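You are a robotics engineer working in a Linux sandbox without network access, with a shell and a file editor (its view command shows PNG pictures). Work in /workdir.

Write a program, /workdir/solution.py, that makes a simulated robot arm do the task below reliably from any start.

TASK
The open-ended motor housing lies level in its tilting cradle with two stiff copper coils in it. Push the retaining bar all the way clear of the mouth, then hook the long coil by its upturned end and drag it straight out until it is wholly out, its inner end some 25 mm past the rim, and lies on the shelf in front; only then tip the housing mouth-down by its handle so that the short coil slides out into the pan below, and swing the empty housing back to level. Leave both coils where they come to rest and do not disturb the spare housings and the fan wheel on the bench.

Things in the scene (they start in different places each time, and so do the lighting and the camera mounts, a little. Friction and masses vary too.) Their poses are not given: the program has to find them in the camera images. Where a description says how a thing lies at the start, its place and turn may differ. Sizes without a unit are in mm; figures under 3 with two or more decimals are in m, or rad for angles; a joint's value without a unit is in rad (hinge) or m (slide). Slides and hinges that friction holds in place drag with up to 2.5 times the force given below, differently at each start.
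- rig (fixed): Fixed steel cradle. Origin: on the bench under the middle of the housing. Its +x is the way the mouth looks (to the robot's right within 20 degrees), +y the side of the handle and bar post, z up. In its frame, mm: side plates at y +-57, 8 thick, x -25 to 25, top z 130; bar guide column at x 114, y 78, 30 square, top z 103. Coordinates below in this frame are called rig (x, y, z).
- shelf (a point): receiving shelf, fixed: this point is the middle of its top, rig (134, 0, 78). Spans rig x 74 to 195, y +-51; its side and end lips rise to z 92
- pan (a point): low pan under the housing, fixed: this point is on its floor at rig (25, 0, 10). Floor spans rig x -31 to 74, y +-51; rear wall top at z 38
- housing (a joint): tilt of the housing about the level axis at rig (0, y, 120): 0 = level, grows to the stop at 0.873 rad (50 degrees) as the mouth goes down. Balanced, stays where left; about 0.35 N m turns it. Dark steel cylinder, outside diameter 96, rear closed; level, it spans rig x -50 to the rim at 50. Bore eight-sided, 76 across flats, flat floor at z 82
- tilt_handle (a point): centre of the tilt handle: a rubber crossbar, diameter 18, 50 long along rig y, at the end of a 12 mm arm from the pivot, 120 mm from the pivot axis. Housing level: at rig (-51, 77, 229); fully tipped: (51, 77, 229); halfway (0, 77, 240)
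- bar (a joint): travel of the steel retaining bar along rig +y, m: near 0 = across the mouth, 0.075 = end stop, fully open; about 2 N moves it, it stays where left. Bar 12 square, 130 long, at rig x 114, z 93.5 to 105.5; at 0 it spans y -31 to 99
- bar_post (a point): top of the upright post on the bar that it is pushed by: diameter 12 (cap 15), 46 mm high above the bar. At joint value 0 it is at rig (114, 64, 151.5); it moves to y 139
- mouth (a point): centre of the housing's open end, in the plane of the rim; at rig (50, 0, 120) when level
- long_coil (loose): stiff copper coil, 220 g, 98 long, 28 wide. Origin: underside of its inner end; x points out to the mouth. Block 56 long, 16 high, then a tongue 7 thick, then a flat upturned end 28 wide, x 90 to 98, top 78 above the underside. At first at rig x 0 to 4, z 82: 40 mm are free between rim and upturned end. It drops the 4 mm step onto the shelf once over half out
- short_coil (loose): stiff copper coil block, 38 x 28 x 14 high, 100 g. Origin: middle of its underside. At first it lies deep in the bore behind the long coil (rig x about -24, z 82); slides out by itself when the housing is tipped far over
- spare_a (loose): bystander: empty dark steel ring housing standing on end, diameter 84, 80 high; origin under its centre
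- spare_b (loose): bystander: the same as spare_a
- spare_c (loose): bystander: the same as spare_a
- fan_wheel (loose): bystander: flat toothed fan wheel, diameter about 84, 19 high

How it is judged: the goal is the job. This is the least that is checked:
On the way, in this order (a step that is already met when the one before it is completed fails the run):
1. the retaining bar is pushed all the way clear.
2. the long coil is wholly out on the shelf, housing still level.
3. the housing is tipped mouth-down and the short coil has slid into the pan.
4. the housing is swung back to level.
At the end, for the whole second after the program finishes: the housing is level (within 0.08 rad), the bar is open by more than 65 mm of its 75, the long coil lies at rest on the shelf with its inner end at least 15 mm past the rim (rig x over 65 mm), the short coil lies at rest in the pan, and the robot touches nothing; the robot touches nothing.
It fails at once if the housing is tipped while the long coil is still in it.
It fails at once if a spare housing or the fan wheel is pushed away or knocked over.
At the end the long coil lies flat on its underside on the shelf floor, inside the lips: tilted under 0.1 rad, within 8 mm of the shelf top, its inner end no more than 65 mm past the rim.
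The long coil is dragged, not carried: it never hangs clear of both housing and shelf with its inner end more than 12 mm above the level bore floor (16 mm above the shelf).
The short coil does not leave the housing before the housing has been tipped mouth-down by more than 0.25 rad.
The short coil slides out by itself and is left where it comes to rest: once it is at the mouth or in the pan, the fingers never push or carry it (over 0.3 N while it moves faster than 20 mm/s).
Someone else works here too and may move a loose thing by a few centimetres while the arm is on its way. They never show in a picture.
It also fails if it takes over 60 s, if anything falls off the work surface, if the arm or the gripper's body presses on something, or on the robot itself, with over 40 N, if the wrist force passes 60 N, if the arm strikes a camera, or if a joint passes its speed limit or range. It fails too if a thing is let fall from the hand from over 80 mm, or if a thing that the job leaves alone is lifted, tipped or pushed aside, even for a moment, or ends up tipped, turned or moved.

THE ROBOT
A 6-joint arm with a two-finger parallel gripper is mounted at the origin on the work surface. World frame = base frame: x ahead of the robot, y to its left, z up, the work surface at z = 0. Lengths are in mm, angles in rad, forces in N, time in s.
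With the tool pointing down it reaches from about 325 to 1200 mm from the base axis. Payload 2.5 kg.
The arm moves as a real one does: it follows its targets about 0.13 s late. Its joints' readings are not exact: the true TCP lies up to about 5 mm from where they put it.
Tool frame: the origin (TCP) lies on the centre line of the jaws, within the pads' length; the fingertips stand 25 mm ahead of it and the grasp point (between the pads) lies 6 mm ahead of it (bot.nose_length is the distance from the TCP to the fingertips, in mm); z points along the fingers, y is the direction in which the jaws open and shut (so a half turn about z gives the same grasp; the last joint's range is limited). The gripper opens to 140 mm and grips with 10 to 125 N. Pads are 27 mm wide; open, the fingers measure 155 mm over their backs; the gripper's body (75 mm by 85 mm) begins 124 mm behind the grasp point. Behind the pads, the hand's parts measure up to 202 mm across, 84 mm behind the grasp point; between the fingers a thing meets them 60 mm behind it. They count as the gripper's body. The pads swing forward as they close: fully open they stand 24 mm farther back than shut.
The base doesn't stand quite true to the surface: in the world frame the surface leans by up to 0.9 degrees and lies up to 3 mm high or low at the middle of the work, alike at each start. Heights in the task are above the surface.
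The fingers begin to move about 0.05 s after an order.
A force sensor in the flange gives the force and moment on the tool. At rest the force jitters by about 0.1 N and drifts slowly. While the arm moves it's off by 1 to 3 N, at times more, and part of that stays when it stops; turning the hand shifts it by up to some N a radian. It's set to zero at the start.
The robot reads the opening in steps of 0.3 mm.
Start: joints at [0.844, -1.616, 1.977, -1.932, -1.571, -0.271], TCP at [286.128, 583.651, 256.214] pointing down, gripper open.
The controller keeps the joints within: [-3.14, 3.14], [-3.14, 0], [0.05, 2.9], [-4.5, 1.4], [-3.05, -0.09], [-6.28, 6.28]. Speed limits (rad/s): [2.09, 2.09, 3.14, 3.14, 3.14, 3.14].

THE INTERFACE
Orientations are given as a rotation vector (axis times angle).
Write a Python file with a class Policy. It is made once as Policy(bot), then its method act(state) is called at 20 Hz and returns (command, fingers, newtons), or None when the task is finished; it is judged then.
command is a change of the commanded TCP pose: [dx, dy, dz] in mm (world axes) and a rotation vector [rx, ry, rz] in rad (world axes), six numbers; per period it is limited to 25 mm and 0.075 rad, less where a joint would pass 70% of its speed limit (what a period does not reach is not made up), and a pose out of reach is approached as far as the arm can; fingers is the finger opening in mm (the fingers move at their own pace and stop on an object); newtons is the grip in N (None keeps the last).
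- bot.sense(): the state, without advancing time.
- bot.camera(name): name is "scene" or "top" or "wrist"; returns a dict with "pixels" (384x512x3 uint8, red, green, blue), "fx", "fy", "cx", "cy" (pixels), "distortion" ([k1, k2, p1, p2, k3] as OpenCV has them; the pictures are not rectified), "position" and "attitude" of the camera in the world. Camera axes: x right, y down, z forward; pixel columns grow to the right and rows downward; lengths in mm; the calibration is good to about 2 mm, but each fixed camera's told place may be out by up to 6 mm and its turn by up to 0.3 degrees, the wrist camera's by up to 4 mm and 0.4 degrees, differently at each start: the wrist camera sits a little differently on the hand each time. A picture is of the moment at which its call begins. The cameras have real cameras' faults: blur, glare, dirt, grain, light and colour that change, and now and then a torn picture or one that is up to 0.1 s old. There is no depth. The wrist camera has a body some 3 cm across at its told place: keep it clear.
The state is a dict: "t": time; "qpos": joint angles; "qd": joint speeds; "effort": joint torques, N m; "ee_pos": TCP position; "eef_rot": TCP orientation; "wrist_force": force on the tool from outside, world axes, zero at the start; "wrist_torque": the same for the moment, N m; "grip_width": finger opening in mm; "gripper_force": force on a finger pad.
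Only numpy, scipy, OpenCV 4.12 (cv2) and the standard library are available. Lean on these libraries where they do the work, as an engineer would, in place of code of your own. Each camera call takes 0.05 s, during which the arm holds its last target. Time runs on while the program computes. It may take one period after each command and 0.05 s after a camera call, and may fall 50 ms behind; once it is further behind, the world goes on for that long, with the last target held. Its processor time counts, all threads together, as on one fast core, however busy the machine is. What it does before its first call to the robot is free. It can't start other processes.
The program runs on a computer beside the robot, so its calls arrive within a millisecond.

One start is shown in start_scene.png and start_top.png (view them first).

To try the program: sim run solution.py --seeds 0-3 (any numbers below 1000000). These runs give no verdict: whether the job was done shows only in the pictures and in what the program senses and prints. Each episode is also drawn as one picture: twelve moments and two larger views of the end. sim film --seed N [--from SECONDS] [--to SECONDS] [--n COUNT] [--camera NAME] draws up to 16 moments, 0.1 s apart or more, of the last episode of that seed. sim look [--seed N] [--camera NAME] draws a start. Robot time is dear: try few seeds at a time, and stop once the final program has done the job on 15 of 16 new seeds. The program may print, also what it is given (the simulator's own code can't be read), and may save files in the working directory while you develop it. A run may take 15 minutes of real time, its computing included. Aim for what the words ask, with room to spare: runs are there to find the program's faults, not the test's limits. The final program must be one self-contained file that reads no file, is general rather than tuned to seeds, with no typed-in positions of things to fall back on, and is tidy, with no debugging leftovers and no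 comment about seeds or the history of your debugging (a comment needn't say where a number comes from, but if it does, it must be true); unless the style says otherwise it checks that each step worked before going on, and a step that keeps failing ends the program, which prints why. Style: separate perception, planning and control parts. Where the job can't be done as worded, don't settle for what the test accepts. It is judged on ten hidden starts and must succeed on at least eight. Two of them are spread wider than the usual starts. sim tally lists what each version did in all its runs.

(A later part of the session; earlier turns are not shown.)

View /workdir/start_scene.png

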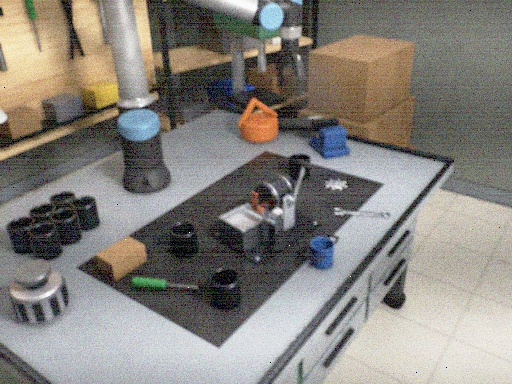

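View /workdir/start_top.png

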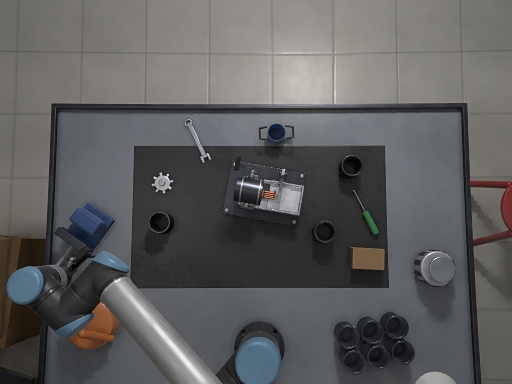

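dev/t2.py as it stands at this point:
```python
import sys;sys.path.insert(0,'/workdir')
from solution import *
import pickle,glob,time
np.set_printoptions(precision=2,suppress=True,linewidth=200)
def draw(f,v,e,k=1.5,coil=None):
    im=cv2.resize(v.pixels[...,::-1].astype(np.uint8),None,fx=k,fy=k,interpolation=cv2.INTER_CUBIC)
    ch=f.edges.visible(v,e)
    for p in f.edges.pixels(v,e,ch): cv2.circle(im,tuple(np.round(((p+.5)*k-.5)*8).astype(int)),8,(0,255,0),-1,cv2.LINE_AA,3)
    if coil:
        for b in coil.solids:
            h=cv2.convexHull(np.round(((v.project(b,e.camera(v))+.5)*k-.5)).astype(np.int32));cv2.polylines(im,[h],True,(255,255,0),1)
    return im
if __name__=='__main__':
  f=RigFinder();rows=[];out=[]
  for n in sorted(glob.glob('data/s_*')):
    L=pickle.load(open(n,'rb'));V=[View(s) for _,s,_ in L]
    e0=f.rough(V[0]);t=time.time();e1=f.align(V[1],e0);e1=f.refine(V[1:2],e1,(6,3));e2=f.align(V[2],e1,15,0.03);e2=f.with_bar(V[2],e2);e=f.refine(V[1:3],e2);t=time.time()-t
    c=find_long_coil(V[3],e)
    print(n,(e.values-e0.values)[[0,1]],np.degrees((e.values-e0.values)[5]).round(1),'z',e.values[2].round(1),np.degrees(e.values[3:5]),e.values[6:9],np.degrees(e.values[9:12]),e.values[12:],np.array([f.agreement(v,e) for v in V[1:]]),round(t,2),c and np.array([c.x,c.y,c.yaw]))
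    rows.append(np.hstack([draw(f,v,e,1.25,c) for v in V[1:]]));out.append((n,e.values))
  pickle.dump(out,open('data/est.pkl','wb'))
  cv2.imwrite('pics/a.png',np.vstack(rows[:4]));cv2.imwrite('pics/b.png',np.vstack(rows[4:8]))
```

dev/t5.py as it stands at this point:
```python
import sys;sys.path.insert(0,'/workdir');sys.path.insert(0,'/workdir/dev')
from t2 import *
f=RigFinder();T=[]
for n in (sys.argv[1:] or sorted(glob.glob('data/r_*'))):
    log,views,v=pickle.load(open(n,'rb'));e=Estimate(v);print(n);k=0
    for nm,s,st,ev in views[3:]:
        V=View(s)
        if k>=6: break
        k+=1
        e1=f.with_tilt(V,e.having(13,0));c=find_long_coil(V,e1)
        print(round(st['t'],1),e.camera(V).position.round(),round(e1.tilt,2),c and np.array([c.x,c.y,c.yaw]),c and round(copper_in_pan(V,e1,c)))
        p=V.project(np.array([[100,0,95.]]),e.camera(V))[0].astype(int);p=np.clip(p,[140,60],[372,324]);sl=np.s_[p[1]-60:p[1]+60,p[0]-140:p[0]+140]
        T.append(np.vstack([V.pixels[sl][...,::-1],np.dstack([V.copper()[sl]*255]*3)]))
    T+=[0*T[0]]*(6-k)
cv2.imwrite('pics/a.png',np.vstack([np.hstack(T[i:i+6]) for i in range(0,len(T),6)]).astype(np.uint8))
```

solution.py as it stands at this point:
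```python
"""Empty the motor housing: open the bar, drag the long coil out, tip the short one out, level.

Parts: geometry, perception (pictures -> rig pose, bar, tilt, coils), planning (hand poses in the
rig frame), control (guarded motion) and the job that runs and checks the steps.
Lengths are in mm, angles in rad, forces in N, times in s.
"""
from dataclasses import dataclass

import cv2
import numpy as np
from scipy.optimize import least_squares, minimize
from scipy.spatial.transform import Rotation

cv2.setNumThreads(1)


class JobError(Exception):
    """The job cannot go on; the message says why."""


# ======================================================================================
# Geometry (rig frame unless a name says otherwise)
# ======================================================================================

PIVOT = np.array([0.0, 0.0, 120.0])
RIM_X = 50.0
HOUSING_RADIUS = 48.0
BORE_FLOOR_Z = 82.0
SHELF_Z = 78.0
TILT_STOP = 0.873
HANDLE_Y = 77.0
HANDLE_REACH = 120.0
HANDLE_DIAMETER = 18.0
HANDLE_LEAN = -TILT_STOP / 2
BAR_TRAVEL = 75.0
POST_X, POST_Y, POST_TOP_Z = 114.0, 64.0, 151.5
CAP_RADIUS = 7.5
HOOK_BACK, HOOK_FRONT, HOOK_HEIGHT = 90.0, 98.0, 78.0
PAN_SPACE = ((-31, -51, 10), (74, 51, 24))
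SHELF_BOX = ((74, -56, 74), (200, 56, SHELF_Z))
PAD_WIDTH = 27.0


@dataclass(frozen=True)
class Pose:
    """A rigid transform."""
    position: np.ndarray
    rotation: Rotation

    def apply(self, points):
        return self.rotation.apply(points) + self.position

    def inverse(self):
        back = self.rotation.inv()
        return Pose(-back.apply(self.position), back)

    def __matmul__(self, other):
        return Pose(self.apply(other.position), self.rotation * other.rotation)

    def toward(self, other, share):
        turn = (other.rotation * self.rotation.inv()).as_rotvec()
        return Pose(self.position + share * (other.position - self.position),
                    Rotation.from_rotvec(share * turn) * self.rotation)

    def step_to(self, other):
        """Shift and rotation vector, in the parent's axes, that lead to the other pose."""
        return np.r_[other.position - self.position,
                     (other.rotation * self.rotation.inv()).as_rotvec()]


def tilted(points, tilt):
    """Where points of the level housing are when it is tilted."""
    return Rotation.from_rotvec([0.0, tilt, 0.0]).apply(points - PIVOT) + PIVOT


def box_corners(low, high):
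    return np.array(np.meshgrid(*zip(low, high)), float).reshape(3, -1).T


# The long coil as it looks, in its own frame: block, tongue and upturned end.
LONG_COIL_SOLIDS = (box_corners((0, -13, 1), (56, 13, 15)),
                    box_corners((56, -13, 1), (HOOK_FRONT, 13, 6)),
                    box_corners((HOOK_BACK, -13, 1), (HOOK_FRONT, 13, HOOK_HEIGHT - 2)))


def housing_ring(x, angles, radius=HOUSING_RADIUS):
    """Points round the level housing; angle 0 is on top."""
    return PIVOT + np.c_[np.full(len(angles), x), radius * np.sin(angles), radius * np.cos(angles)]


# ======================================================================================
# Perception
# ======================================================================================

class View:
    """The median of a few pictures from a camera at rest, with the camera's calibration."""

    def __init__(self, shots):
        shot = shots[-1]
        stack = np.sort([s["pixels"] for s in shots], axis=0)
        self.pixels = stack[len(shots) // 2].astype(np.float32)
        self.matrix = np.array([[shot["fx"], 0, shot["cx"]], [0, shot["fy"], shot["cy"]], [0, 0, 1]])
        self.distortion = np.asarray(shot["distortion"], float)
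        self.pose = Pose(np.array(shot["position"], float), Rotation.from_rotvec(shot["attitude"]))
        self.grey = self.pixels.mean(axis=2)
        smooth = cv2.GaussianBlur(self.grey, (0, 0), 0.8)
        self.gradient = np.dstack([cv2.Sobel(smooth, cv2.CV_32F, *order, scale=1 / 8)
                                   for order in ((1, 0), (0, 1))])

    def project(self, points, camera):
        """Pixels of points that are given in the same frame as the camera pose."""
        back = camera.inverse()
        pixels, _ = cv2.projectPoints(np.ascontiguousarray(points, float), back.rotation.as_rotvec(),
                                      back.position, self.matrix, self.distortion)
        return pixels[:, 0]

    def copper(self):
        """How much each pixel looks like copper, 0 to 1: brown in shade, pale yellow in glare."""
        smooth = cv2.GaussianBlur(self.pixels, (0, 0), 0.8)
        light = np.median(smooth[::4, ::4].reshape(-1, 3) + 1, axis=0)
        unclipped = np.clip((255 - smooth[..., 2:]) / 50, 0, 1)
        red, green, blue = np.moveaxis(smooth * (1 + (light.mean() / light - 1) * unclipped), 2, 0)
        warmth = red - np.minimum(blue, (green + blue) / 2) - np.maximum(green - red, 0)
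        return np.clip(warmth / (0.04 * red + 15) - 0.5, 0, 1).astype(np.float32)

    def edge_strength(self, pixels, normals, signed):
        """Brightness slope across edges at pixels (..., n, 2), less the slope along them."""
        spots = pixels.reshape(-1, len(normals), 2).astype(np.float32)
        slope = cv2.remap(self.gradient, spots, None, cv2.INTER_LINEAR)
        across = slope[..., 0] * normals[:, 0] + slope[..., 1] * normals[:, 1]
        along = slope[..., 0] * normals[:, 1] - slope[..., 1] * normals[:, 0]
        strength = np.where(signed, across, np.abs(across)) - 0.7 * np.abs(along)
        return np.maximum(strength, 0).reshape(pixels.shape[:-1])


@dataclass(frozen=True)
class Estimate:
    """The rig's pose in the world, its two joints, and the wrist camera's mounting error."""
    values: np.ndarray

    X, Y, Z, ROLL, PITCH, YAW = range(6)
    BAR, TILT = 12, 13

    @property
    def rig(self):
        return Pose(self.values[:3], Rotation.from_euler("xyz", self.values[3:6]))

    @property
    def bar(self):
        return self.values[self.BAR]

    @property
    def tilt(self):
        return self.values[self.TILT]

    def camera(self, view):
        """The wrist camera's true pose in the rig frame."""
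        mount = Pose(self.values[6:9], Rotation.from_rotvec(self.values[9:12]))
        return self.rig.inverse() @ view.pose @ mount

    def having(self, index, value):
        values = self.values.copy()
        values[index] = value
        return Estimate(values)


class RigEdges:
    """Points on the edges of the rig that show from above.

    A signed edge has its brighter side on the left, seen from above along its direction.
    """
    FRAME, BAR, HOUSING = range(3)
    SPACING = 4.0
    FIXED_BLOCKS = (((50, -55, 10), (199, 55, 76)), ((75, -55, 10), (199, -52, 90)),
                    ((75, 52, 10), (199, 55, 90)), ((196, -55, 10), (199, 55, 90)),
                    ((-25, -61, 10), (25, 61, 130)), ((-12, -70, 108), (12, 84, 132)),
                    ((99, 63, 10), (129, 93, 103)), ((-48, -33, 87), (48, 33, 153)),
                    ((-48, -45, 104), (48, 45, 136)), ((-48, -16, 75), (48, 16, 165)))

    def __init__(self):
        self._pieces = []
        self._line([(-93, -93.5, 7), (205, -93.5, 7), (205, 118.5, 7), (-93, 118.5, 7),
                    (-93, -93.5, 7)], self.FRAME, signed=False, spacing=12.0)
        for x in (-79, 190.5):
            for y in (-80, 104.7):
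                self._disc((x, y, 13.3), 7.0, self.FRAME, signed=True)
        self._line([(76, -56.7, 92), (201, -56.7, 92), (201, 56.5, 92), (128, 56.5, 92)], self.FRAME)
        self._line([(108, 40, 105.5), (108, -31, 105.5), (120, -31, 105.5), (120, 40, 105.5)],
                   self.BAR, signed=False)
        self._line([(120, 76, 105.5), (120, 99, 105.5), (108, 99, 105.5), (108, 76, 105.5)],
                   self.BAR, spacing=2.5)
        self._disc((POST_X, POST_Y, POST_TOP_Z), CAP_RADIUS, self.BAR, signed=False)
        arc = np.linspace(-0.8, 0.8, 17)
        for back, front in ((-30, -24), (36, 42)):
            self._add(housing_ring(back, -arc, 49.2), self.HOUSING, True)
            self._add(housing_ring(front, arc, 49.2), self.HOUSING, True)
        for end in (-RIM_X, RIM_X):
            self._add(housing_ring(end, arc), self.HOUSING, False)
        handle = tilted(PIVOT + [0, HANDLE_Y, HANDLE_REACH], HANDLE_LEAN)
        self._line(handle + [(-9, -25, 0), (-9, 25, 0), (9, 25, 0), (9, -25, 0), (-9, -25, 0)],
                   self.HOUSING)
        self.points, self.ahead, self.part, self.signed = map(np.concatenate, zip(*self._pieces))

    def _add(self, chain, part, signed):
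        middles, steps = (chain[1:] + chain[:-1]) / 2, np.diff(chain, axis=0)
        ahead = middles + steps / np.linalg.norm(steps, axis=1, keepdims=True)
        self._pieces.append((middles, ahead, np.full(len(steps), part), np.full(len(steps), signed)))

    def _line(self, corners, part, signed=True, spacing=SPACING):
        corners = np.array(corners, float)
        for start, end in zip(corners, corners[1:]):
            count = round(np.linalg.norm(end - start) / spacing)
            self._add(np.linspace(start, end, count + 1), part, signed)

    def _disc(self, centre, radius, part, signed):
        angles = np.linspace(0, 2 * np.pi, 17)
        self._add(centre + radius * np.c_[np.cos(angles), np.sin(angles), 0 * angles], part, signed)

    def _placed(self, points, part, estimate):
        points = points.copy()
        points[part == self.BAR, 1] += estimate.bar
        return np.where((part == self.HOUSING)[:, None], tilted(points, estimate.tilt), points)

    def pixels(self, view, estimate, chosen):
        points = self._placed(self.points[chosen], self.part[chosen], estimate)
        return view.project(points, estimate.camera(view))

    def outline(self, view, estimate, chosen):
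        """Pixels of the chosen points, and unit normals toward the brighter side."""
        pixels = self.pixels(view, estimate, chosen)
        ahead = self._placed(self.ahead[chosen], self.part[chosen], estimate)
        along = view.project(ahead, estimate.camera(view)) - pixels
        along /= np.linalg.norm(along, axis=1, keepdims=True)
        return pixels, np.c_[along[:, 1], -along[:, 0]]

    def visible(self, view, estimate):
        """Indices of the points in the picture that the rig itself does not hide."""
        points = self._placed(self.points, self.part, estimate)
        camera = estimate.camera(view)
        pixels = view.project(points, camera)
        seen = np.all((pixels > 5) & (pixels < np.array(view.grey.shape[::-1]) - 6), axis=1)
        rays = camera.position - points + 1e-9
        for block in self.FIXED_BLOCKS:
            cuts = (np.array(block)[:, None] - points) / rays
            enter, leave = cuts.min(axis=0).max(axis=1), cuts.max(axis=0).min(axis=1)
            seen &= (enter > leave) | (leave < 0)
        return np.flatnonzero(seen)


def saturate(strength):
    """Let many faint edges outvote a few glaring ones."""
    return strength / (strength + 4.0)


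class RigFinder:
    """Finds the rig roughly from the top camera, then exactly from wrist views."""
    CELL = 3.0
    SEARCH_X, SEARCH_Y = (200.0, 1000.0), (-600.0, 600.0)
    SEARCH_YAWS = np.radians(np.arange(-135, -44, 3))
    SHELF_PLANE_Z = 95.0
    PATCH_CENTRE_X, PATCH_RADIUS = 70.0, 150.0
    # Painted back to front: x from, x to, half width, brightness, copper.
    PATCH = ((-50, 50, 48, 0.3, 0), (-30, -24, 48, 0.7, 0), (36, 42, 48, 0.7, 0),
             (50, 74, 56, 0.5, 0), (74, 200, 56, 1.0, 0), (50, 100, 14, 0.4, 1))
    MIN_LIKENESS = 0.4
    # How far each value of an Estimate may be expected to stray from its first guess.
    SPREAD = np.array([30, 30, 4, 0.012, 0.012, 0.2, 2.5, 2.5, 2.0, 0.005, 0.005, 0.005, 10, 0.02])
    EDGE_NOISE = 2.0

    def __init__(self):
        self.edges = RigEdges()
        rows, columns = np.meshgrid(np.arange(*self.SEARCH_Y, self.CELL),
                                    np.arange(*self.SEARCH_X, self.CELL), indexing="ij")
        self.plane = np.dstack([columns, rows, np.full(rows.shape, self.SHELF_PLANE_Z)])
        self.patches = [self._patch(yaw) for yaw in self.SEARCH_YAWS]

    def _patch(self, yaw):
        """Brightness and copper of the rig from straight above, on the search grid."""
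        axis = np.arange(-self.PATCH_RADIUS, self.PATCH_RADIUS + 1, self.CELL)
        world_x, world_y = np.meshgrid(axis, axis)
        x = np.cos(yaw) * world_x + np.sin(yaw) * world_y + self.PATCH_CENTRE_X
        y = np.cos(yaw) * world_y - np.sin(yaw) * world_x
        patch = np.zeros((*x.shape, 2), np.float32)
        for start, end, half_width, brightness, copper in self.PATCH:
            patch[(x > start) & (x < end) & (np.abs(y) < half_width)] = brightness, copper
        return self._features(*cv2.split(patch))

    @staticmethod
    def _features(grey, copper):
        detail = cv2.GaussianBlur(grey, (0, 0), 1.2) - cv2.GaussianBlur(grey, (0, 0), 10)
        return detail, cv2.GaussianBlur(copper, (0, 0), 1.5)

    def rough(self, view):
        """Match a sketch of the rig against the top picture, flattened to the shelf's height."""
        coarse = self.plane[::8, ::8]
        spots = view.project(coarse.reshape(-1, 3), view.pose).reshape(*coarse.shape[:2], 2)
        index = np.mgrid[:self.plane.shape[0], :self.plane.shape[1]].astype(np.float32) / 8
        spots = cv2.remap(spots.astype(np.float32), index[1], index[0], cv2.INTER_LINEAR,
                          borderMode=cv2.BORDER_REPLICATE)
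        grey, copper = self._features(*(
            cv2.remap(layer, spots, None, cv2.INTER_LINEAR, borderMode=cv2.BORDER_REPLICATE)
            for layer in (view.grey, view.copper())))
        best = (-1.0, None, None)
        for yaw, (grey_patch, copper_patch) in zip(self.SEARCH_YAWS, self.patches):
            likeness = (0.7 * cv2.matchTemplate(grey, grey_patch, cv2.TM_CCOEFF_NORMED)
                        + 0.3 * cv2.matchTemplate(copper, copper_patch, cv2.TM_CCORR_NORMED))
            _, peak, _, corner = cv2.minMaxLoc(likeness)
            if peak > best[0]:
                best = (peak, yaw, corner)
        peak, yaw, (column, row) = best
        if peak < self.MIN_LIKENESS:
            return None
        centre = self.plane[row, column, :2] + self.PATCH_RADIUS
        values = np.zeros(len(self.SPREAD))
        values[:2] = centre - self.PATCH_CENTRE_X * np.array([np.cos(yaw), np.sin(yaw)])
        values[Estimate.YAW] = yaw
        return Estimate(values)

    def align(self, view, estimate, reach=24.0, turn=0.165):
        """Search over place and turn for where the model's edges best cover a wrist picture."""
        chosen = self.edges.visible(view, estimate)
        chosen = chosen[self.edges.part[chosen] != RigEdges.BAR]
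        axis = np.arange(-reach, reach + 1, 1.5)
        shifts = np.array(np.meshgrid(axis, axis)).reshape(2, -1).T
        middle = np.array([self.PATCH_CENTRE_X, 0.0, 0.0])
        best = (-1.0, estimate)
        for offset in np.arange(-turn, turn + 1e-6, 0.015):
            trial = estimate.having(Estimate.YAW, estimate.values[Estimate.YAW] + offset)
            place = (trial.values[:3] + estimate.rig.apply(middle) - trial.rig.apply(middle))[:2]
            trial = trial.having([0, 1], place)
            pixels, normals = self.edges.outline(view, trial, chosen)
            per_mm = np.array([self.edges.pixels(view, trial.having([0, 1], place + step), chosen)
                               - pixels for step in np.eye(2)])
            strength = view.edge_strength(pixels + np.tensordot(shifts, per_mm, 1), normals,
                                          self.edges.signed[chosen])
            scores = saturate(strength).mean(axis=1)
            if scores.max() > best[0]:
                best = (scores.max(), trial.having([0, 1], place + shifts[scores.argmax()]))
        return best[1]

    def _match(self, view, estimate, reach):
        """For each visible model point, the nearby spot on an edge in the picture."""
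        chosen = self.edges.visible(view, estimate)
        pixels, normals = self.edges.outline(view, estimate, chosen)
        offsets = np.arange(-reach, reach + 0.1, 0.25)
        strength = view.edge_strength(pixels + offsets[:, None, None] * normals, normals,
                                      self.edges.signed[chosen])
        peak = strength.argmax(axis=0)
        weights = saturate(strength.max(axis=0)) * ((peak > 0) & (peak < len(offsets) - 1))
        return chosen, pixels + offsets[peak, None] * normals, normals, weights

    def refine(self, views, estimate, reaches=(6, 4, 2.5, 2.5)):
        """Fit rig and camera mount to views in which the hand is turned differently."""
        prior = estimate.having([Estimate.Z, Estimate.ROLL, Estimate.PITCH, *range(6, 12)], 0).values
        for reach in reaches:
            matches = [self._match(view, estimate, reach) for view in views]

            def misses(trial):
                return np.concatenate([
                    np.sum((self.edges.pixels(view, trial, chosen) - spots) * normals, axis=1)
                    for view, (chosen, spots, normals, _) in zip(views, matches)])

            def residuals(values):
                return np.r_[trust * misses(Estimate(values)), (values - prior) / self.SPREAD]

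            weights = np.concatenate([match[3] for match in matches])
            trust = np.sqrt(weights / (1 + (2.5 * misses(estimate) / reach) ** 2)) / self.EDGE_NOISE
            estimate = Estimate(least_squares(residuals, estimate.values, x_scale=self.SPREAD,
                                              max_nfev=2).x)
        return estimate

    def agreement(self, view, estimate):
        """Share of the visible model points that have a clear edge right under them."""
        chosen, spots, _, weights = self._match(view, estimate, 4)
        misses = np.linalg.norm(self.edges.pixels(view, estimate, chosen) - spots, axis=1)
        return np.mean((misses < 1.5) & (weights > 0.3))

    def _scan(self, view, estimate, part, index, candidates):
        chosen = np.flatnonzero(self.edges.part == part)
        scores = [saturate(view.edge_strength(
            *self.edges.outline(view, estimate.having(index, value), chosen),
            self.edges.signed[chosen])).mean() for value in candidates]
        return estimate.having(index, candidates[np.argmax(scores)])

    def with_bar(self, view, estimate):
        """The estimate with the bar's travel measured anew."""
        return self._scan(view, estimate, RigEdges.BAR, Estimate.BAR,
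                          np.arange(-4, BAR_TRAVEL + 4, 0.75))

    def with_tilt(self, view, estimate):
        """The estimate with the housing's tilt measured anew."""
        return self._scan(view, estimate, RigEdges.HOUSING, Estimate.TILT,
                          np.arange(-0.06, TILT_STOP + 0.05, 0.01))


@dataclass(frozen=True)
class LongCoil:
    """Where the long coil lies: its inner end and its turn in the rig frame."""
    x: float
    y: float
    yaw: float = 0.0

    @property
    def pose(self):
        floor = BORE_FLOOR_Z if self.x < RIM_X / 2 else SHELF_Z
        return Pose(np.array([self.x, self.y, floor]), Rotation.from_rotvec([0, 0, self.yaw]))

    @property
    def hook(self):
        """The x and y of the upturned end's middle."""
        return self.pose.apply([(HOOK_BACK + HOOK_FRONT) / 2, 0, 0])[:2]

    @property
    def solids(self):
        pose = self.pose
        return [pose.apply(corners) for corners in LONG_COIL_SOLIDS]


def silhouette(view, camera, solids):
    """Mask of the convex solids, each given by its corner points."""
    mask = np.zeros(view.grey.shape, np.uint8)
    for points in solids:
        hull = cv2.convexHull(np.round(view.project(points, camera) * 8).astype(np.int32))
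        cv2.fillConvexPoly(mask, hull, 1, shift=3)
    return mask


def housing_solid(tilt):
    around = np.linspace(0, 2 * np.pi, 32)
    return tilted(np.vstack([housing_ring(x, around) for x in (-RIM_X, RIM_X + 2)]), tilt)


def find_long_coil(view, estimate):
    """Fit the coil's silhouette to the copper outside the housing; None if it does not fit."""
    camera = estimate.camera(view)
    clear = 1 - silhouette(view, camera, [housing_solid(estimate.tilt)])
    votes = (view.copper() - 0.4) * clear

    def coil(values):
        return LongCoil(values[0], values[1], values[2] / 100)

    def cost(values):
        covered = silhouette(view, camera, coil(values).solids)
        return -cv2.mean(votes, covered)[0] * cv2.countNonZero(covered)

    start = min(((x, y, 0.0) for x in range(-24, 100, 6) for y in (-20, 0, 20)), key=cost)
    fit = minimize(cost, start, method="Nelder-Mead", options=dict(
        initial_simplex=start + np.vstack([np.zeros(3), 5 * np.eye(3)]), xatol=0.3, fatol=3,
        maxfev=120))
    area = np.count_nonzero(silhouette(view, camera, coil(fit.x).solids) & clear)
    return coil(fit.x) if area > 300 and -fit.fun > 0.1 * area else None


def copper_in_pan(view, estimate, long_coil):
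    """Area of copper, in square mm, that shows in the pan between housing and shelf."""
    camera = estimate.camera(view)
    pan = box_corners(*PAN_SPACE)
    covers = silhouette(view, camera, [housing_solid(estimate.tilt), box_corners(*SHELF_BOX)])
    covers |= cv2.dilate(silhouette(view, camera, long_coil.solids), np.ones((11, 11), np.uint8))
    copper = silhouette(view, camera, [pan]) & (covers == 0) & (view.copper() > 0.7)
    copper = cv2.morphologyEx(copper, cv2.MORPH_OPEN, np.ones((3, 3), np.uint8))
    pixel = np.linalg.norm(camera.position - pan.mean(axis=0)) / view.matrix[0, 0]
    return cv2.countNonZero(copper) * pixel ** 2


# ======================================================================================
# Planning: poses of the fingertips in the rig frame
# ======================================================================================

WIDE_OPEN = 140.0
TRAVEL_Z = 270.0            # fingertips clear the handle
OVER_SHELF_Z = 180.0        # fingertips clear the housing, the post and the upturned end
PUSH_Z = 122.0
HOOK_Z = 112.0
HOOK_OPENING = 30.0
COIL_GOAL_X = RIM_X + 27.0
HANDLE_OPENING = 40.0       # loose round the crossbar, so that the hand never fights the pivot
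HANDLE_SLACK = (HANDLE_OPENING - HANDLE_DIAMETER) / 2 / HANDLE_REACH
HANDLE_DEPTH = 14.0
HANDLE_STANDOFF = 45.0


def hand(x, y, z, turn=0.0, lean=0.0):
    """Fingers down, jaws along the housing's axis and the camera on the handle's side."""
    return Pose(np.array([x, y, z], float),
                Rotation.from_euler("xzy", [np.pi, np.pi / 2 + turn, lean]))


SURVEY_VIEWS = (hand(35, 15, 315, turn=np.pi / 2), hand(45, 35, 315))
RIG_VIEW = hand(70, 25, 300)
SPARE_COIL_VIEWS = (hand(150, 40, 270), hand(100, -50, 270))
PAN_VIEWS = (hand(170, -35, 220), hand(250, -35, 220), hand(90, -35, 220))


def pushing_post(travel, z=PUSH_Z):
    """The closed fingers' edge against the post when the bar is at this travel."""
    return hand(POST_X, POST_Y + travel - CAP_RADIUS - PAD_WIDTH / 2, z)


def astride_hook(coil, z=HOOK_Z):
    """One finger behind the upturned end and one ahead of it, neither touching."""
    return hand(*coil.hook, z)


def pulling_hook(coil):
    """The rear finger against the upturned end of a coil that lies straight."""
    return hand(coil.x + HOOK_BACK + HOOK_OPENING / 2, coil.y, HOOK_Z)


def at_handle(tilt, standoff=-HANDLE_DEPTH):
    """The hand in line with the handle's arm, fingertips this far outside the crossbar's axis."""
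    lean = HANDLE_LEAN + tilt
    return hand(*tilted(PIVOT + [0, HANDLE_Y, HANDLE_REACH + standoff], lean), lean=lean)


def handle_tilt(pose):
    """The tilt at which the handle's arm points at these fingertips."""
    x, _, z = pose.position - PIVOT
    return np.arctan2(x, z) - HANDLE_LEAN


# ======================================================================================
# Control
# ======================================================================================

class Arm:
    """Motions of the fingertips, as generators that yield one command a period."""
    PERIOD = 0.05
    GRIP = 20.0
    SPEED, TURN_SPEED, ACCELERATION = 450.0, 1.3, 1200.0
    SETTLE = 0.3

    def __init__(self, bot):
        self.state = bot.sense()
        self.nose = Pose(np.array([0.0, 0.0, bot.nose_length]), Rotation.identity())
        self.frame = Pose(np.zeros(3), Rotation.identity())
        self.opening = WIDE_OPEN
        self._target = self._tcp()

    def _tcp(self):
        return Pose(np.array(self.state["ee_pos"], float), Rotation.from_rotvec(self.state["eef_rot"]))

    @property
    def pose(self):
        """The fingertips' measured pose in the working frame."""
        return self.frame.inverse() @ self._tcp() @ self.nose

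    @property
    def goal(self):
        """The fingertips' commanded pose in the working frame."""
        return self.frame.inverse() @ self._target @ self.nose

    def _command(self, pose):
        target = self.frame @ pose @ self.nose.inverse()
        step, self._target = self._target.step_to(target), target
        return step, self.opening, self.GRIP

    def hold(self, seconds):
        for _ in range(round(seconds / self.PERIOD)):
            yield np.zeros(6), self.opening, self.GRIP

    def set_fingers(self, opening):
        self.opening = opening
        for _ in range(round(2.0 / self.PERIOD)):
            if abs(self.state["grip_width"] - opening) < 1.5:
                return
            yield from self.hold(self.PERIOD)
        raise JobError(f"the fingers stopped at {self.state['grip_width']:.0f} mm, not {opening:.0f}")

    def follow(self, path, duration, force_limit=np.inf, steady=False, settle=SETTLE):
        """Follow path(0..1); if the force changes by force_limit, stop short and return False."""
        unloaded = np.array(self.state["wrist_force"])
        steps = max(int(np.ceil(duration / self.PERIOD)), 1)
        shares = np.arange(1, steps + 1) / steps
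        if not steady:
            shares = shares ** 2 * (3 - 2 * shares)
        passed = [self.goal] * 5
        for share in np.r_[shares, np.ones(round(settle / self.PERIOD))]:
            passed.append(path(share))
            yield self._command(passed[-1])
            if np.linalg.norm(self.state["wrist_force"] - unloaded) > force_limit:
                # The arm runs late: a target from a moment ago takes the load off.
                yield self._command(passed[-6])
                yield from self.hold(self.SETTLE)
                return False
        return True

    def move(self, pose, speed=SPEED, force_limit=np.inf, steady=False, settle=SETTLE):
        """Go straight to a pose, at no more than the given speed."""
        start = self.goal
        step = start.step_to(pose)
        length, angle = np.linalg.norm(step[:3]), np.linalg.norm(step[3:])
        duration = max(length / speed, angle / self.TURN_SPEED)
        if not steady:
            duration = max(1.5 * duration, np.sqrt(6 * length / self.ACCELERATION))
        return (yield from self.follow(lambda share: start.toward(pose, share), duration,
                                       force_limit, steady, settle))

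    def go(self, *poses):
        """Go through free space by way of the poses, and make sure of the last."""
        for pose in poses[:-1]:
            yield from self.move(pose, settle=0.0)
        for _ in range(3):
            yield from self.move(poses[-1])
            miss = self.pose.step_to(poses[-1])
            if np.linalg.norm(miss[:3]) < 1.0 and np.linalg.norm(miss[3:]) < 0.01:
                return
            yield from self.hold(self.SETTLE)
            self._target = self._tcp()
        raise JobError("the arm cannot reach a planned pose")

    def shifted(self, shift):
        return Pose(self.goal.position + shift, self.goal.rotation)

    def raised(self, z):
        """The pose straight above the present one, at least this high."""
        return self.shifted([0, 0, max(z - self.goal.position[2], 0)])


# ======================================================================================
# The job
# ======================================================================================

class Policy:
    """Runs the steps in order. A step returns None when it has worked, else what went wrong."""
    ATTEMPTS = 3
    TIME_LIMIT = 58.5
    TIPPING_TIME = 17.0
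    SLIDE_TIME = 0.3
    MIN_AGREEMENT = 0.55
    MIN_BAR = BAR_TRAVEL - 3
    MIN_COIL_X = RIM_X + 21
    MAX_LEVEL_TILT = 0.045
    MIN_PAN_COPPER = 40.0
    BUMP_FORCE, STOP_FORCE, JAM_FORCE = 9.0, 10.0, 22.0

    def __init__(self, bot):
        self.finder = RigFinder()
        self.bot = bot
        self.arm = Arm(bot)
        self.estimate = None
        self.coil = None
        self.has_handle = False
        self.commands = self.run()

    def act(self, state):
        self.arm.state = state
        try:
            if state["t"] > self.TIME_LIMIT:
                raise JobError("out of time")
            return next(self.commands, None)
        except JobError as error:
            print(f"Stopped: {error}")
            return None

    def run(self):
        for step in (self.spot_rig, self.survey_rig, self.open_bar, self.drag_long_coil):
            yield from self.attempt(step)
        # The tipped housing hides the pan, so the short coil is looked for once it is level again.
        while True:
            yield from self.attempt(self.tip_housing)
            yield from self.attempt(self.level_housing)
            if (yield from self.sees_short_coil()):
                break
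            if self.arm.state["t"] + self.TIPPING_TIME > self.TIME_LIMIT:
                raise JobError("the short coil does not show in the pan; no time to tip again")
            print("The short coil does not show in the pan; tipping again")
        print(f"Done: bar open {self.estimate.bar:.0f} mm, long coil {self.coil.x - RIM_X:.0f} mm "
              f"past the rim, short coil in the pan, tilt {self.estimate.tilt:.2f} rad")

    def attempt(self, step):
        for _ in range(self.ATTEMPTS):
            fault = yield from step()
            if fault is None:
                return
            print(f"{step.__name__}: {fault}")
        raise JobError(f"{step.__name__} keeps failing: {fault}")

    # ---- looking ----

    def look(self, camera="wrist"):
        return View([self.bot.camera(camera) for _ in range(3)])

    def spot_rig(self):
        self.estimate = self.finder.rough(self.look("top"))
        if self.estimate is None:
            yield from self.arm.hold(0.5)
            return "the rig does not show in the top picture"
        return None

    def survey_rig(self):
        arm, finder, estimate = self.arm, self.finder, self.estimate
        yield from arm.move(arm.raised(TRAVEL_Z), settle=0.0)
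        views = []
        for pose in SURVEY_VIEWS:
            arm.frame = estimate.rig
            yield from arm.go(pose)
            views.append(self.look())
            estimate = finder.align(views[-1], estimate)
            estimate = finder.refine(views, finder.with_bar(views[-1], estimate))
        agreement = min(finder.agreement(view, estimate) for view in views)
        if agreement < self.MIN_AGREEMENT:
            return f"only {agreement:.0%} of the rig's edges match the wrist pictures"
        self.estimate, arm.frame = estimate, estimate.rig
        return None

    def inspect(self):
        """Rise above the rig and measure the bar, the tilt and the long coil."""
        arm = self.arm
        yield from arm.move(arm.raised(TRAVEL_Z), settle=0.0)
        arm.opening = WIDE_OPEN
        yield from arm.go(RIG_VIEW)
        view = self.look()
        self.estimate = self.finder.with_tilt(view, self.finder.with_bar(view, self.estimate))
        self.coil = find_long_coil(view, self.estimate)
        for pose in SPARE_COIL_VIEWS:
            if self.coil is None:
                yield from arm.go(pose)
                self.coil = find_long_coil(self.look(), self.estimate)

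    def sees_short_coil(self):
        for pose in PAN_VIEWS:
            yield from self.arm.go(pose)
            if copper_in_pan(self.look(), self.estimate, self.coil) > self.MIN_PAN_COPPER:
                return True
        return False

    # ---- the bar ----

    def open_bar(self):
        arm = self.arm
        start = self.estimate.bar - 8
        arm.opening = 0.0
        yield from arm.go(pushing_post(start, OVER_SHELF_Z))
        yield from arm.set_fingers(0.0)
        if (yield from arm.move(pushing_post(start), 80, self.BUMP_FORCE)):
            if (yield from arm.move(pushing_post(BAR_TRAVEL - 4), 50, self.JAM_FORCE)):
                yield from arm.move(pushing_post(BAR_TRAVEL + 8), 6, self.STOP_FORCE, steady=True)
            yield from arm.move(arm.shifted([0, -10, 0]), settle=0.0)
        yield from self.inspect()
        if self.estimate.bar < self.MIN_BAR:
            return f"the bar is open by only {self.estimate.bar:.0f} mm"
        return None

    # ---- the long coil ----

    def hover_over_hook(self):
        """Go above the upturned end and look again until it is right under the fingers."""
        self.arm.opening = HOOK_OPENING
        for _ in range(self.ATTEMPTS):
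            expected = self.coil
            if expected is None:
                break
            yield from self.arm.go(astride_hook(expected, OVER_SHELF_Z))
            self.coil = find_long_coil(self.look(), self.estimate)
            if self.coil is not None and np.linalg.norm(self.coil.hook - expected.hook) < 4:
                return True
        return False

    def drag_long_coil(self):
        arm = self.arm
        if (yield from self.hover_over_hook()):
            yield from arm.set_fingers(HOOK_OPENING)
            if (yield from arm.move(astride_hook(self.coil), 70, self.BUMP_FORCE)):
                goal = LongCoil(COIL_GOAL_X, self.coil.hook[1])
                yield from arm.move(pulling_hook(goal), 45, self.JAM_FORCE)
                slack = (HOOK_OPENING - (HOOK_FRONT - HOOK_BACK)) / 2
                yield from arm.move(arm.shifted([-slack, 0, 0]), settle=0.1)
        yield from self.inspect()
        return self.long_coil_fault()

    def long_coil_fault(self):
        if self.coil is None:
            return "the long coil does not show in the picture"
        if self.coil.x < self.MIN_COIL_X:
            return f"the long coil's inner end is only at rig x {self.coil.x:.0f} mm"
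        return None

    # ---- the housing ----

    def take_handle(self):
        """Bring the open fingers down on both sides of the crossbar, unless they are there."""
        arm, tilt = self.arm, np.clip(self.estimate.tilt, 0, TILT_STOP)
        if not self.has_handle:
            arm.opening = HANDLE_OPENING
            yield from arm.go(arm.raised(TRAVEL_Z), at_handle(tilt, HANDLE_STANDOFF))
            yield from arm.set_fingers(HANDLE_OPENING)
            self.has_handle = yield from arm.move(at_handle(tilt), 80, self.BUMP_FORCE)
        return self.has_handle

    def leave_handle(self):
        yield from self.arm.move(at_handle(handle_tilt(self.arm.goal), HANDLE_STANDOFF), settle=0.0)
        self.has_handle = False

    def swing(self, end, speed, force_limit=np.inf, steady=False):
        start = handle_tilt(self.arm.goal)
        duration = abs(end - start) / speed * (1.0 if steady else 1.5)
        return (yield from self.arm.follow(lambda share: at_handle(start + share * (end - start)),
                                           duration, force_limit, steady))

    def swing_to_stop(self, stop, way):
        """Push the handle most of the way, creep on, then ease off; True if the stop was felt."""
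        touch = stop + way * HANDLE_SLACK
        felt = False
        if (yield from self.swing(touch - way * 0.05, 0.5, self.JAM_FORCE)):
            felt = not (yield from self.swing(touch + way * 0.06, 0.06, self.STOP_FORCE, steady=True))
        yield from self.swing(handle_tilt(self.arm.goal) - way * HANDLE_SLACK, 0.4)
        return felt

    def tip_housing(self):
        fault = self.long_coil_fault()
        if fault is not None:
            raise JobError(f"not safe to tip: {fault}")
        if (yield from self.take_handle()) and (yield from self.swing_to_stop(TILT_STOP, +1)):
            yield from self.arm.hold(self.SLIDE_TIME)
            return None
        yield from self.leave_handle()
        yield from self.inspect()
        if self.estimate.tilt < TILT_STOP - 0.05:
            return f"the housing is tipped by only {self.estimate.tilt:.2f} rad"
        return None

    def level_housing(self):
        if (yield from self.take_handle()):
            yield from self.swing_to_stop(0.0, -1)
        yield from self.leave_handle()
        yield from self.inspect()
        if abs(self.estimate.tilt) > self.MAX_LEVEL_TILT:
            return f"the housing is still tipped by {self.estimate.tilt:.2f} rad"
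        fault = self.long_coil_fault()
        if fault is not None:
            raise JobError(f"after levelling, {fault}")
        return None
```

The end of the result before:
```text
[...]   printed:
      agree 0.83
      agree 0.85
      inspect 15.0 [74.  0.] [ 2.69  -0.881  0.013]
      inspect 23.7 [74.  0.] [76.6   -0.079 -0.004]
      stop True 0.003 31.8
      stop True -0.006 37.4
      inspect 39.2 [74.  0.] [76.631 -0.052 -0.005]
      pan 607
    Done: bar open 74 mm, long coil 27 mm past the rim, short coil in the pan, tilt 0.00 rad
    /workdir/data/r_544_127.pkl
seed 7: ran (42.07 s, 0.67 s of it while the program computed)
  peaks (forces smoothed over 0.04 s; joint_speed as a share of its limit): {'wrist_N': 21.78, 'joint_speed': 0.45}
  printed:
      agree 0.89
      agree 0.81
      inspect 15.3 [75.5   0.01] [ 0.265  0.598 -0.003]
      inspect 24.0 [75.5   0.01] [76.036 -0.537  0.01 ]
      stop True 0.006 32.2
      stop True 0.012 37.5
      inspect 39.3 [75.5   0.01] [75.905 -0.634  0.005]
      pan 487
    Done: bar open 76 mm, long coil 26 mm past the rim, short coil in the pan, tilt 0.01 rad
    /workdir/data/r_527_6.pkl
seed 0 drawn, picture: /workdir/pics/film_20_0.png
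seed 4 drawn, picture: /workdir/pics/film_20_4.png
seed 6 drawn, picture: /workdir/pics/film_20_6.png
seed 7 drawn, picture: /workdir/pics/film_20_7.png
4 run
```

```bash
cd /workdir; python3 - <<'E'
s=open('solution.py').read()
s=s.replace("    votes = (view.copper() - 0.4) * clear","    copper = cv2.morphologyEx(view.copper(), cv2.MORPH_CLOSE, np.ones((7, 7), np.uint8))\n    votes = (copper - 0.35) * clear").replace("MIN_BAR = BAR_TRAVEL - 3","MIN_BAR = BAR_TRAVEL - 4")
open('solution.py','w').write(s)
E
python3 dev/t5.py | head -30; for s in $(seq 100 139); do p=$(sim look --seed $s --camera top | awk '{print $2}'); mv $p data/top_$s.png; done
cat > dev/t6.py <<'E'
import sys;sys.path.insert(0,'/workdir');sys.path.insert(0,'/workdir/dev')
from t2 import *
f=RigFinder();c=pickle.load(open(sorted(glob.glob('data/p0*'))[0],'rb'))['top'];T=[]
mm=cv2.minMaxLoc;pk=[]
def spy(a):
    r=mm(a);b=a.copy();cv2.circle(b,r[3],30,-1,-1);pk.append((r[1],b.max()));return r
cv2.minMaxLoc=spy
for n in sorted(glob.glob('data/top_*')):
    im=cv2.imread(n);pk.clear();V=View([{**c,'pixels':im[...,::-1]}]);e=f.rough(V);print(n[9:12],e.values[:2].round(),np.degrees(e.values[5]).round(),np.array(max(pk)),end=' | ')
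    p=V.project(e.rig.apply([[74,-56,92],[200,-56,92],[200,56,92],[-50,56,92],[-50,-56,92]]),V.pose)
    cv2.polylines(im,[p.round().astype(np.int32)],1,(0,255,0));T.append(im[120:290,140:380])
cv2.imwrite('pics/a.png',np.vstack([np.hstack(T[i:i+8]) for i in range(0,40,8)]))
print();rng=np.random.default_rng(0)
for n in sorted(glob.glob('data/s_*')):
    L=pickle.load(open(n,'rb'));V=[View(s) for _,s,_ in L];out=[]
    def fit(e):
        for i in (1,2):
            e=f.align(V[i],e);e=f.refine(V[1:i+1],f.with_bar(V[i],e))
        return e
    ref=fit(f.rough(V[0]))
    for d in (15,15,15,20,20,60):
        v=ref.values*np.array([1,1,0,0,0,1]+[0]*8);a=rng.uniform(0,6.3);v[:2]+=d*np.array([np.cos(a),np.sin(a)]);v[5]+=rng.uniform(-.12,.12)
        e=fit(Estimate(v));out.append((round(float(np.linalg.norm(e.rig.apply([90,0,150])-ref.rig.apply([90,0,150]))),1),round(float(min(f.agreement(x,e) for x in V[1:3])),2)))
    print(out)
E
python3 dev/t6.py
```

View /workdir/pics/a.png

```text
data/r_471_147.pkl
14.9 [ 74. 108. 525.] 0.0 [ 1.01 -0.11  0.01] 0
16.2 [ 99.  83. 405.] 0.01 [2.23 0.36 0.01] 0
23.7 [ 74. 108. 525.] 0.0 [76.78 -0.66  0.01] 0
37.7 [ 74. 108. 525.] 0.0 [76.85 -0.83  0.01] 0
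39.0 [174.  48. 445.] 0.0 [76.62  1.55 -0.  ] 370
data/r_527_6.pkl
15.3 [ 74. 106. 525.] 0.01 [ 0.28  0.45 -0.  ] 0
16.5 [ 99.  82. 405.] 0.0 [0.56 1.8  0.  ] 0
24.0 [ 74. 106. 525.] 0.01 [75.95 -0.77  0.01] 0
39.3 [ 74. 106. 525.] 0.01 [75.91 -0.72  0.  ] 106
40.6 [174.  46. 445.] -0.01 [75.02  1.42  0.  ] 418
data/r_540_184.pkl
14.8 [106.  57. 424.] 0.0 [0.17 0.11 0.01] 0
20.6 [187.  83. 336.] 0.87 [73.77  3.06 -0.03] 0
22.5 [156.  57. 424.] -0.01 [74.18  0.18  0.01] 0
32.9 [ 66. 102. 524.] 0.86 [74.94 -1.16  0.01] 0
33.9 [106.  52. 514.] 0.86 [74.82 -0.2   0.  ] 0
35.0 [106. -28. 494.] 0.86 [74.71  0.34  0.  ] 0
data/r_544_127.pkl
15.0 [ 72. 105. 524.] 0.0 [ 2.8  -1.04  0.01] 0
16.3 [ 99.  80. 404.] 0.0 [ 2.75 -0.03  0.01] 0
23.7 [ 72. 105. 524.] 0.0 [76.62 -0.05 -0.  ] 0
39.2 [ 72. 105. 524.] 0.0 [76.66  0.12 -0.  ] 120
40.5 [172.  45. 444.] -0.02 [75.27  0.59  0.  ] 536
data/r_580_-37.pkl
15.4 [ 73. 105. 525.] -0.02 [1.45 0.04 0.  ] 0
16.7 [ 98.  80. 405.] -0.01 [1.36 0.68 0.01] 0
24.2 [ 73. 105. 525.] -0.02 [75.59 -0.41 -0.  ] 0
38.9 [ 73. 105. 525.] -0.01 [76.52 -0.51  0.01] 0
100 [540. 103.] -108.0 [0.73 0.27] | 101 [571. 145.] -84.0 [0.75 0.24] | 102 [588.  70.] -93.0 [0.77 0.27] | 103 [434. 161.] -75.0 [0.75 0.24] | 104 [530. 152.] -105.0 [0.73 0.25] | 105 [527. 172.] -90.0 [0.67 0.26] | 106 [466.  97.] -87.0 [0.72 0.26] | 107 [494.   8.] -78.0 [0.73 0.23] | 108 [483. -29.] -96.0 [0.75 0.26] | 109 [597. 169.] -96.0 [0.73 0.25] | 110 [560. 154.] -90.0 [0.75 0.23] | 111 [549.  18.] -81.0 [0.73 0.26] | 112 [513.  97.] -108.0 [0.76 0.23] | 113 [559. -89.] -84.0 [0.69 0.28] | 114 [516. -21.] -81.0 [0.7  0.23] | 115 [497.  68.] -75.0 [0.72 0.23] | 116 [520.  38.] -69.0 [0.76 0.3 ] | 117 [492.  25.] -93.0 [0.7  0.25] | 118 [639. -23.] -96.0 [0.75 0.26] | 119 [530. -16.] -102.0 [0.7  0.23] | 120 [540.   9.] -81.0 [0.75 0.27] | 121 [430.   4.] -84.0 [0.75 0.25] | 122 [610.  18.] -99.0 [0.74 0.26] | 123 [484.  45.] -99.0 [0.69 0.26] | 124 [506. 110.] -78.0 [0.75 0.24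] | 125 [553.  96.] -99.0 [0.72 0.34] | 126 [544.  -5.] -66.0 [0.66 0.23] | 127 [439.  61.] -72.0 [0.73 0.22] | 128 [492. 115.] -96.0 [0.76 0.24] | 129 [547.  34.] -72.0 [0.72 0.2 ] | 130 [414. -62.] -93.0 [0.69 0.26] | 131 [528.  79.] -108.0 [0.72 0.28] | 132 [463.  -4.] -69.0 [0.75 0.18] | 133 [460.  -2.] -84.0 [0.68 0.28] | 134 [602. 173.] -75.0 [0.75 0.21] | 135 [574. 160.] -66.0 [0.75 0.19] | 136 [513.  31.] -93.0 [0.75 0.31] | 137 [504.  48.] -81.0 [0.74 0.23] | 138 [553.  29.] -69.0 [0.74 0.25] | 139 [576.  70.] -108.0 [0.77 0.25] | 
[(0.0, 0.86), (0.0, 0.86), (0.0, 0.86), (0.0, 0.86), (0.0, 0.86), (10.1, 0.49)]
[(0.0, 0.87), (0.0, 0.86), (0.0, 0.86), (0.0, 0.87), (0.0, 0.87), (66.8, 0.24)]
[(0.0, 0.9), (0.0, 0.89), (0.0, 0.89), (0.0, 0.89), (0.0, 0.89), (9.7, 0.43)]
[(0.0, 0.83), (0.0, 0.83), (0.0, 0.84), (0.0, 0.83), (0.0, 0.83), (66.9, 0.32)]
[(0.0, 0.87), (0.0, 0.87), (0.0, 0.87), (0.0, 0.86), (0.0, 0.87), (64.8, 0.29)]
[(0.0, 0.87), (0.0, 0.88), (0.0, 0.88), (0.0, 0.87), (0.0, 0.88), (13.6, 0.31)]
[(0.0, 0.86), (0.0, 0.86), (0.0, 0.88), (0.0, 0.87), (0.0, 0.86), (6.2, 0.55)]
[(0.0, 0.83), (0.0, 0.84), (0.0, 0.84), (0.0, 0.84), (0.0, 0.84), (22.0, 0.33)]
```

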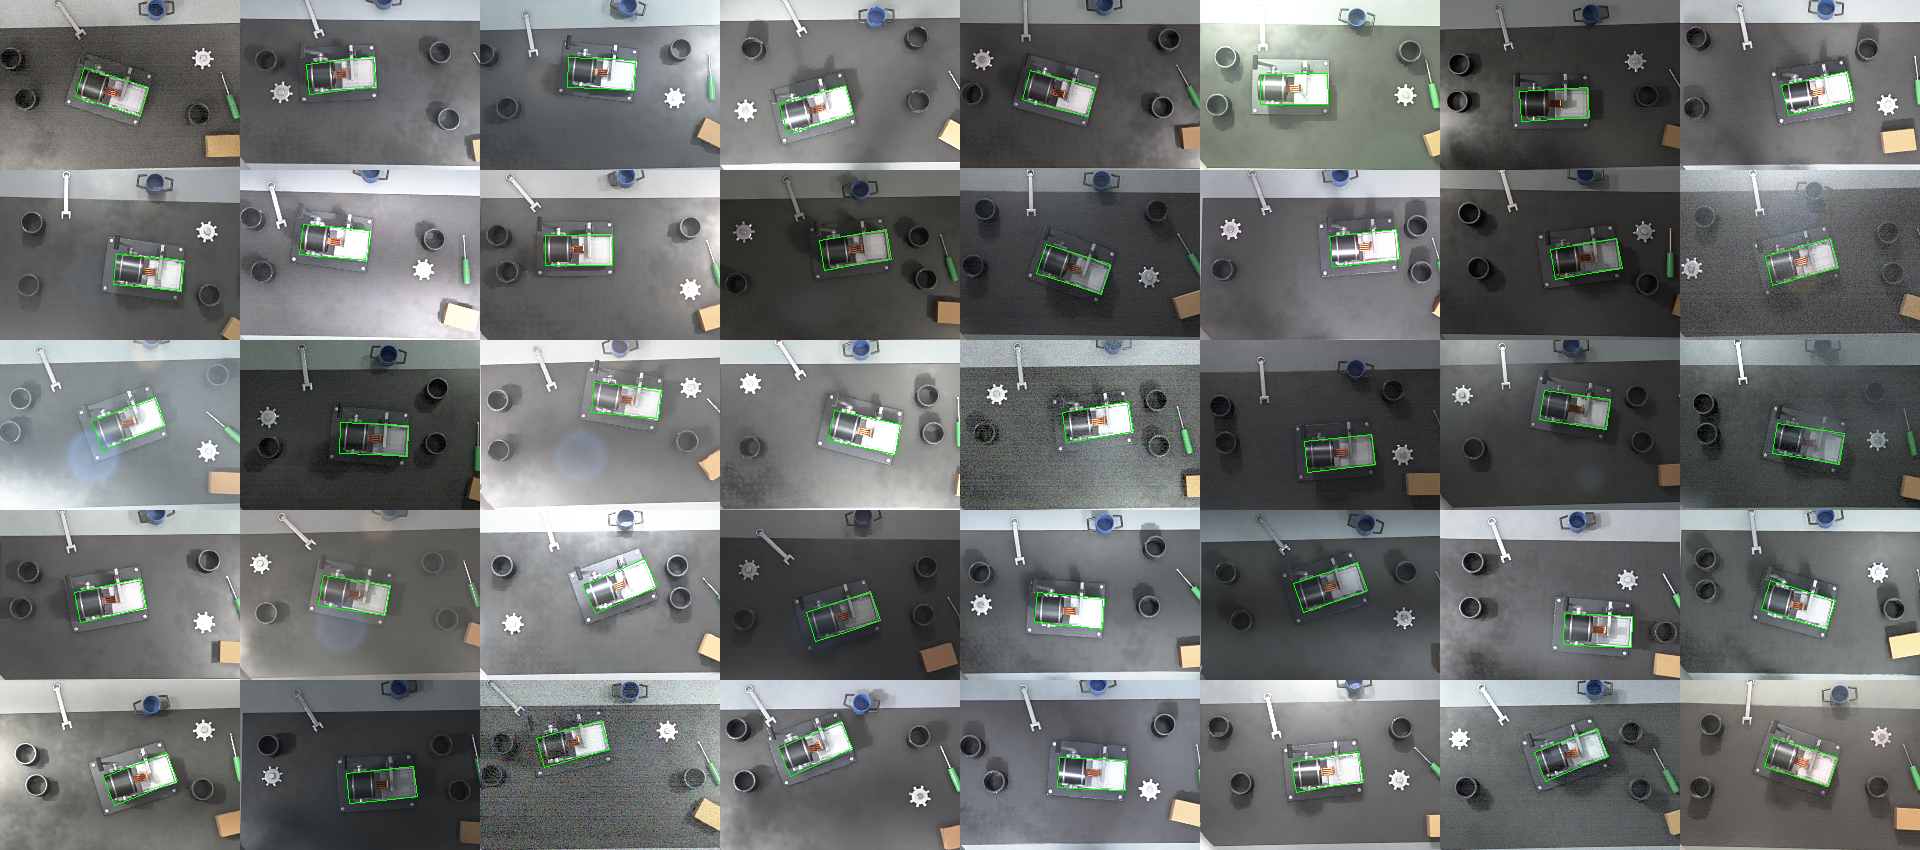

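```bash
cd /workdir; python3 - <<'E'
s=open('solution.py').read()
def rep(a,b):
    global s
    assert a in s,a
    s=s.replace(a,b)
rep("MIN_AGREEMENT = 0.55","MIN_AGREEMENT = 0.6")
rep("MIN_LIKENESS = 0.4","MIN_LIKENESS = 0.45")
rep("TIPPING_TIME = 17.0","TIPPING_TIME = 15.5")
rep("(hand(170, -35, 220), hand(250, -35, 220), hand(90, -35, 220))","(hand(165, 0, 220), hand(235, 10, 220), hand(90, 0, 220))")
rep("hand(100, -50, 270)","hand(100, -25, 270)")
rep("pushing_post(start), 80,","pushing_post(start), 100,")
rep("BAR_TRAVEL - 4), 50,","BAR_TRAVEL - 4), 65,")
rep("astride_hook(self.coil), 70,","astride_hook(self.coil), 85,")
rep("pulling_hook(goal), 45,","pulling_hook(goal), 55,")
rep("at_handle(tilt), 80,","at_handle(tilt), 100,")
rep("way * 0.05, 0.5,","way * 0.05, 0.7,")
rep("    SLIDE_TIME = 0.3\n","    SLIDE_TIME = 0.5\n")
rep('''        yield from self.swing(handle_tilt(self.arm.goal) - way * HANDLE_SLACK, 0.4)
''','''        yield from self.arm.move(at_handle(handle_tilt(self.arm.goal) - way * HANDLE_SLACK), settle=0.0)
''')
rep("def swing(self, end, speed, force_limit=np.inf, steady=False)","def swing(self, end, speed, force_limit, steady=False)")
rep("then ease off; True if","then ease off; True if")
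rep('''        for _ in range(self.ATTEMPTS):
            expected = self.coil
            if expected is None:
                break
            yield from self.arm.go(astride_hook(expected, OVER_SHELF_Z))
            self.coil = find_long_coil(self.look(), self.estimate)
            if self.coil is not None and np.linalg.norm(self.coil.hook - expected.hook) < 4:
''','''        for _ in range(self.ATTEMPTS):
            expected = self.coil
            yield from self.arm.go(astride_hook(expected, OVER_SHELF_Z))
            self.coil = find_long_coil(self.look(), self.estimate) or expected
            if np.linalg.norm(self.coil.hook - expected.hook) < 4:
''')
rep("        if (yield from self.hover_over_hook()):","        if self.coil is not None and (yield from self.hover_over_hook()):")
rep('''        self._line([(-93, -93.5, 7), (205, -93.5, 7), (205, 118.5, 7), (-93, 118.5, 7),
                    (-93, -93.5, 7)], self.FRAME, signed=False, spacing=12.0)
''','''        self._pieces_of_frame()
        self._pieces_of_bar()
        self._pieces_of_housing()
        self.points, self.ahead, self.part, self.signed = map(np.concatenate, zip(*self._pieces))

    def _pieces_of_frame(self):
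        """Base plate, its four bolt heads and the shelf's lips."""
        self._line([(-93, -93.5, 7), (205, -93.5, 7), (205, 118.5, 7), (-93, 118.5, 7),
                    (-93, -93.5, 7)], self.FRAME, signed=False, spacing=12.0)
''')
rep('''        self._line([(108, 40, 105.5)''','''
    def _pieces_of_bar(self):
        """Both ends of the bar and the cap of its post."""
        self._line([(108, 40, 105.5)''')
rep('''        arc = np.linspace(-0.8''','''
    def _pieces_of_housing(self):
        """The two bright bands, both ends of the cylinder and the handle."""
        arc = np.linspace(-0.8''')
rep('''                   self.HOUSING)
        self.points, self.ahead, self.part, self.signed = map(np.concatenate, zip(*self._pieces))
''','''                   self.HOUSING)
''')
s=s.replace("_pieces_of_","_trace_")
rep("    FIXED_BLOCKS = ","    # Boxes that hide what lies behind them: pan, lips, cradle, bar guide and level housing.\n    FIXED_BLOCKS = ")
open('solution.py','w').write(s)
E
cat solution.py dev/tail.py > dev/dbg.py; sim run dev/dbg.py --seeds 130,103,118,134
```

```text
seed 130: ran (37.74 s, 0.59 s of it while the program computed)
  peaks (forces smoothed over 0.04 s; joint_speed as a share of its limit): {'wrist_N': 23.4, 'joint_speed': 0.55}
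  printed:
      agree 0.87
      agree 0.88
      inspect 14.4 [74.75  0.01] [ 3.135 -0.709  0.011]
      inspect 22.4 [74.75  0.01] [75.262 -0.973  0.005]
      stop True 0.044 28.9
      stop True -0.032 33.2
      inspect 35.0 [74.75  0.01] [75.138 -0.912  0.008]
      pan 92
    Done: bar open 75 mm, long coil 25 mm past the rim, short coil in the pan, tilt 0.01 rad
    /workdir/data/r_424_-68.pkl
seed 103: ran (37.0 s, 0.65 s of it while the program computed)
  peaks (forces smoothed over 0.04 s; joint_speed as a share of its limit): {'wrist_N': 22.24, 'joint_speed': 0.5}
  printed:
      agree 0.87
      agree 0.85
      inspect 13.8 [75.5  0. ] [ 2.682 -2.578  0.03 ]
      inspect 21.7 [74.75  0.01] [75.732 -1.054  0.007]
      stop True 0.038 28.2
      stop True -0.032 32.5
      inspect 34.3 [74.75  0.  ] [75.732 -1.054  0.007]
      pan 642
    Done: bar open 75 mm, long coil 26 mm past the rim, short coil in the pan, tilt 0.00 rad
    /workdir/data/r_404_160.pkl
seed 118: ran (40.31 s, 0.66 s of it while the program computed)
  peaks (forces smoothed over 0.04 s; joint_speed as a share of its limit): {'wrist_N': 20.34, 'joint_speed': 0.4}
  printed:
      agree 0.91
      agree 0.87
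      inspect 14.7 [76.25  0.  ] [ 0.764 -1.047  0.014]
      inspect 22.7 [76.25  0.  ] [75.475 -1.206  0.003]
      stop True 0.036 29.2
      stop True -0.029 33.4
      inspect 35.2 [76.25  0.  ] [75.548 -0.588 -0.006]
      pan 0
      pan 0
      pan 403
    Done: bar open 76 mm, long coil 26 mm past the rim, short coil in the pan, tilt 0.00 rad
    /workdir/data/r_623_4.pkl
seed 134: ran (37.63 s, 0.63 s of it while the program computed)
  peaks (forces smoothed over 0.04 s; joint_speed as a share of its limit): {'wrist_N': 20.01, 'joint_speed': 0.42}
  printed:
      agree 0.86
      agree 0.79
      inspect 14.4 [75.5  -0.01] [ 0.515  0.517 -0.004]
      inspect 22.4 [75.5  -0.01] [76.065  0.372 -0.012]
      stop True 0.033 28.8
      stop True -0.035 33.1
      inspect 34.9 [75.5  -0.01] [75.931  0.317 -0.011]
      pan 63
    Done: bar open 76 mm, long coil 26 mm past the rim, short coil in the pan, tilt -0.01 rad
    /workdir/data/r_602_172.pkl
seed 103 drawn, picture: /workdir/pics/film_24_103.png
seed 118 drawn, picture: /workdir/pics/film_24_118.png
seed 130 drawn, picture: /workdir/pics/film_24_130.png
seed 134 drawn, picture: /workdir/pics/film_24_134.png
4 run
```

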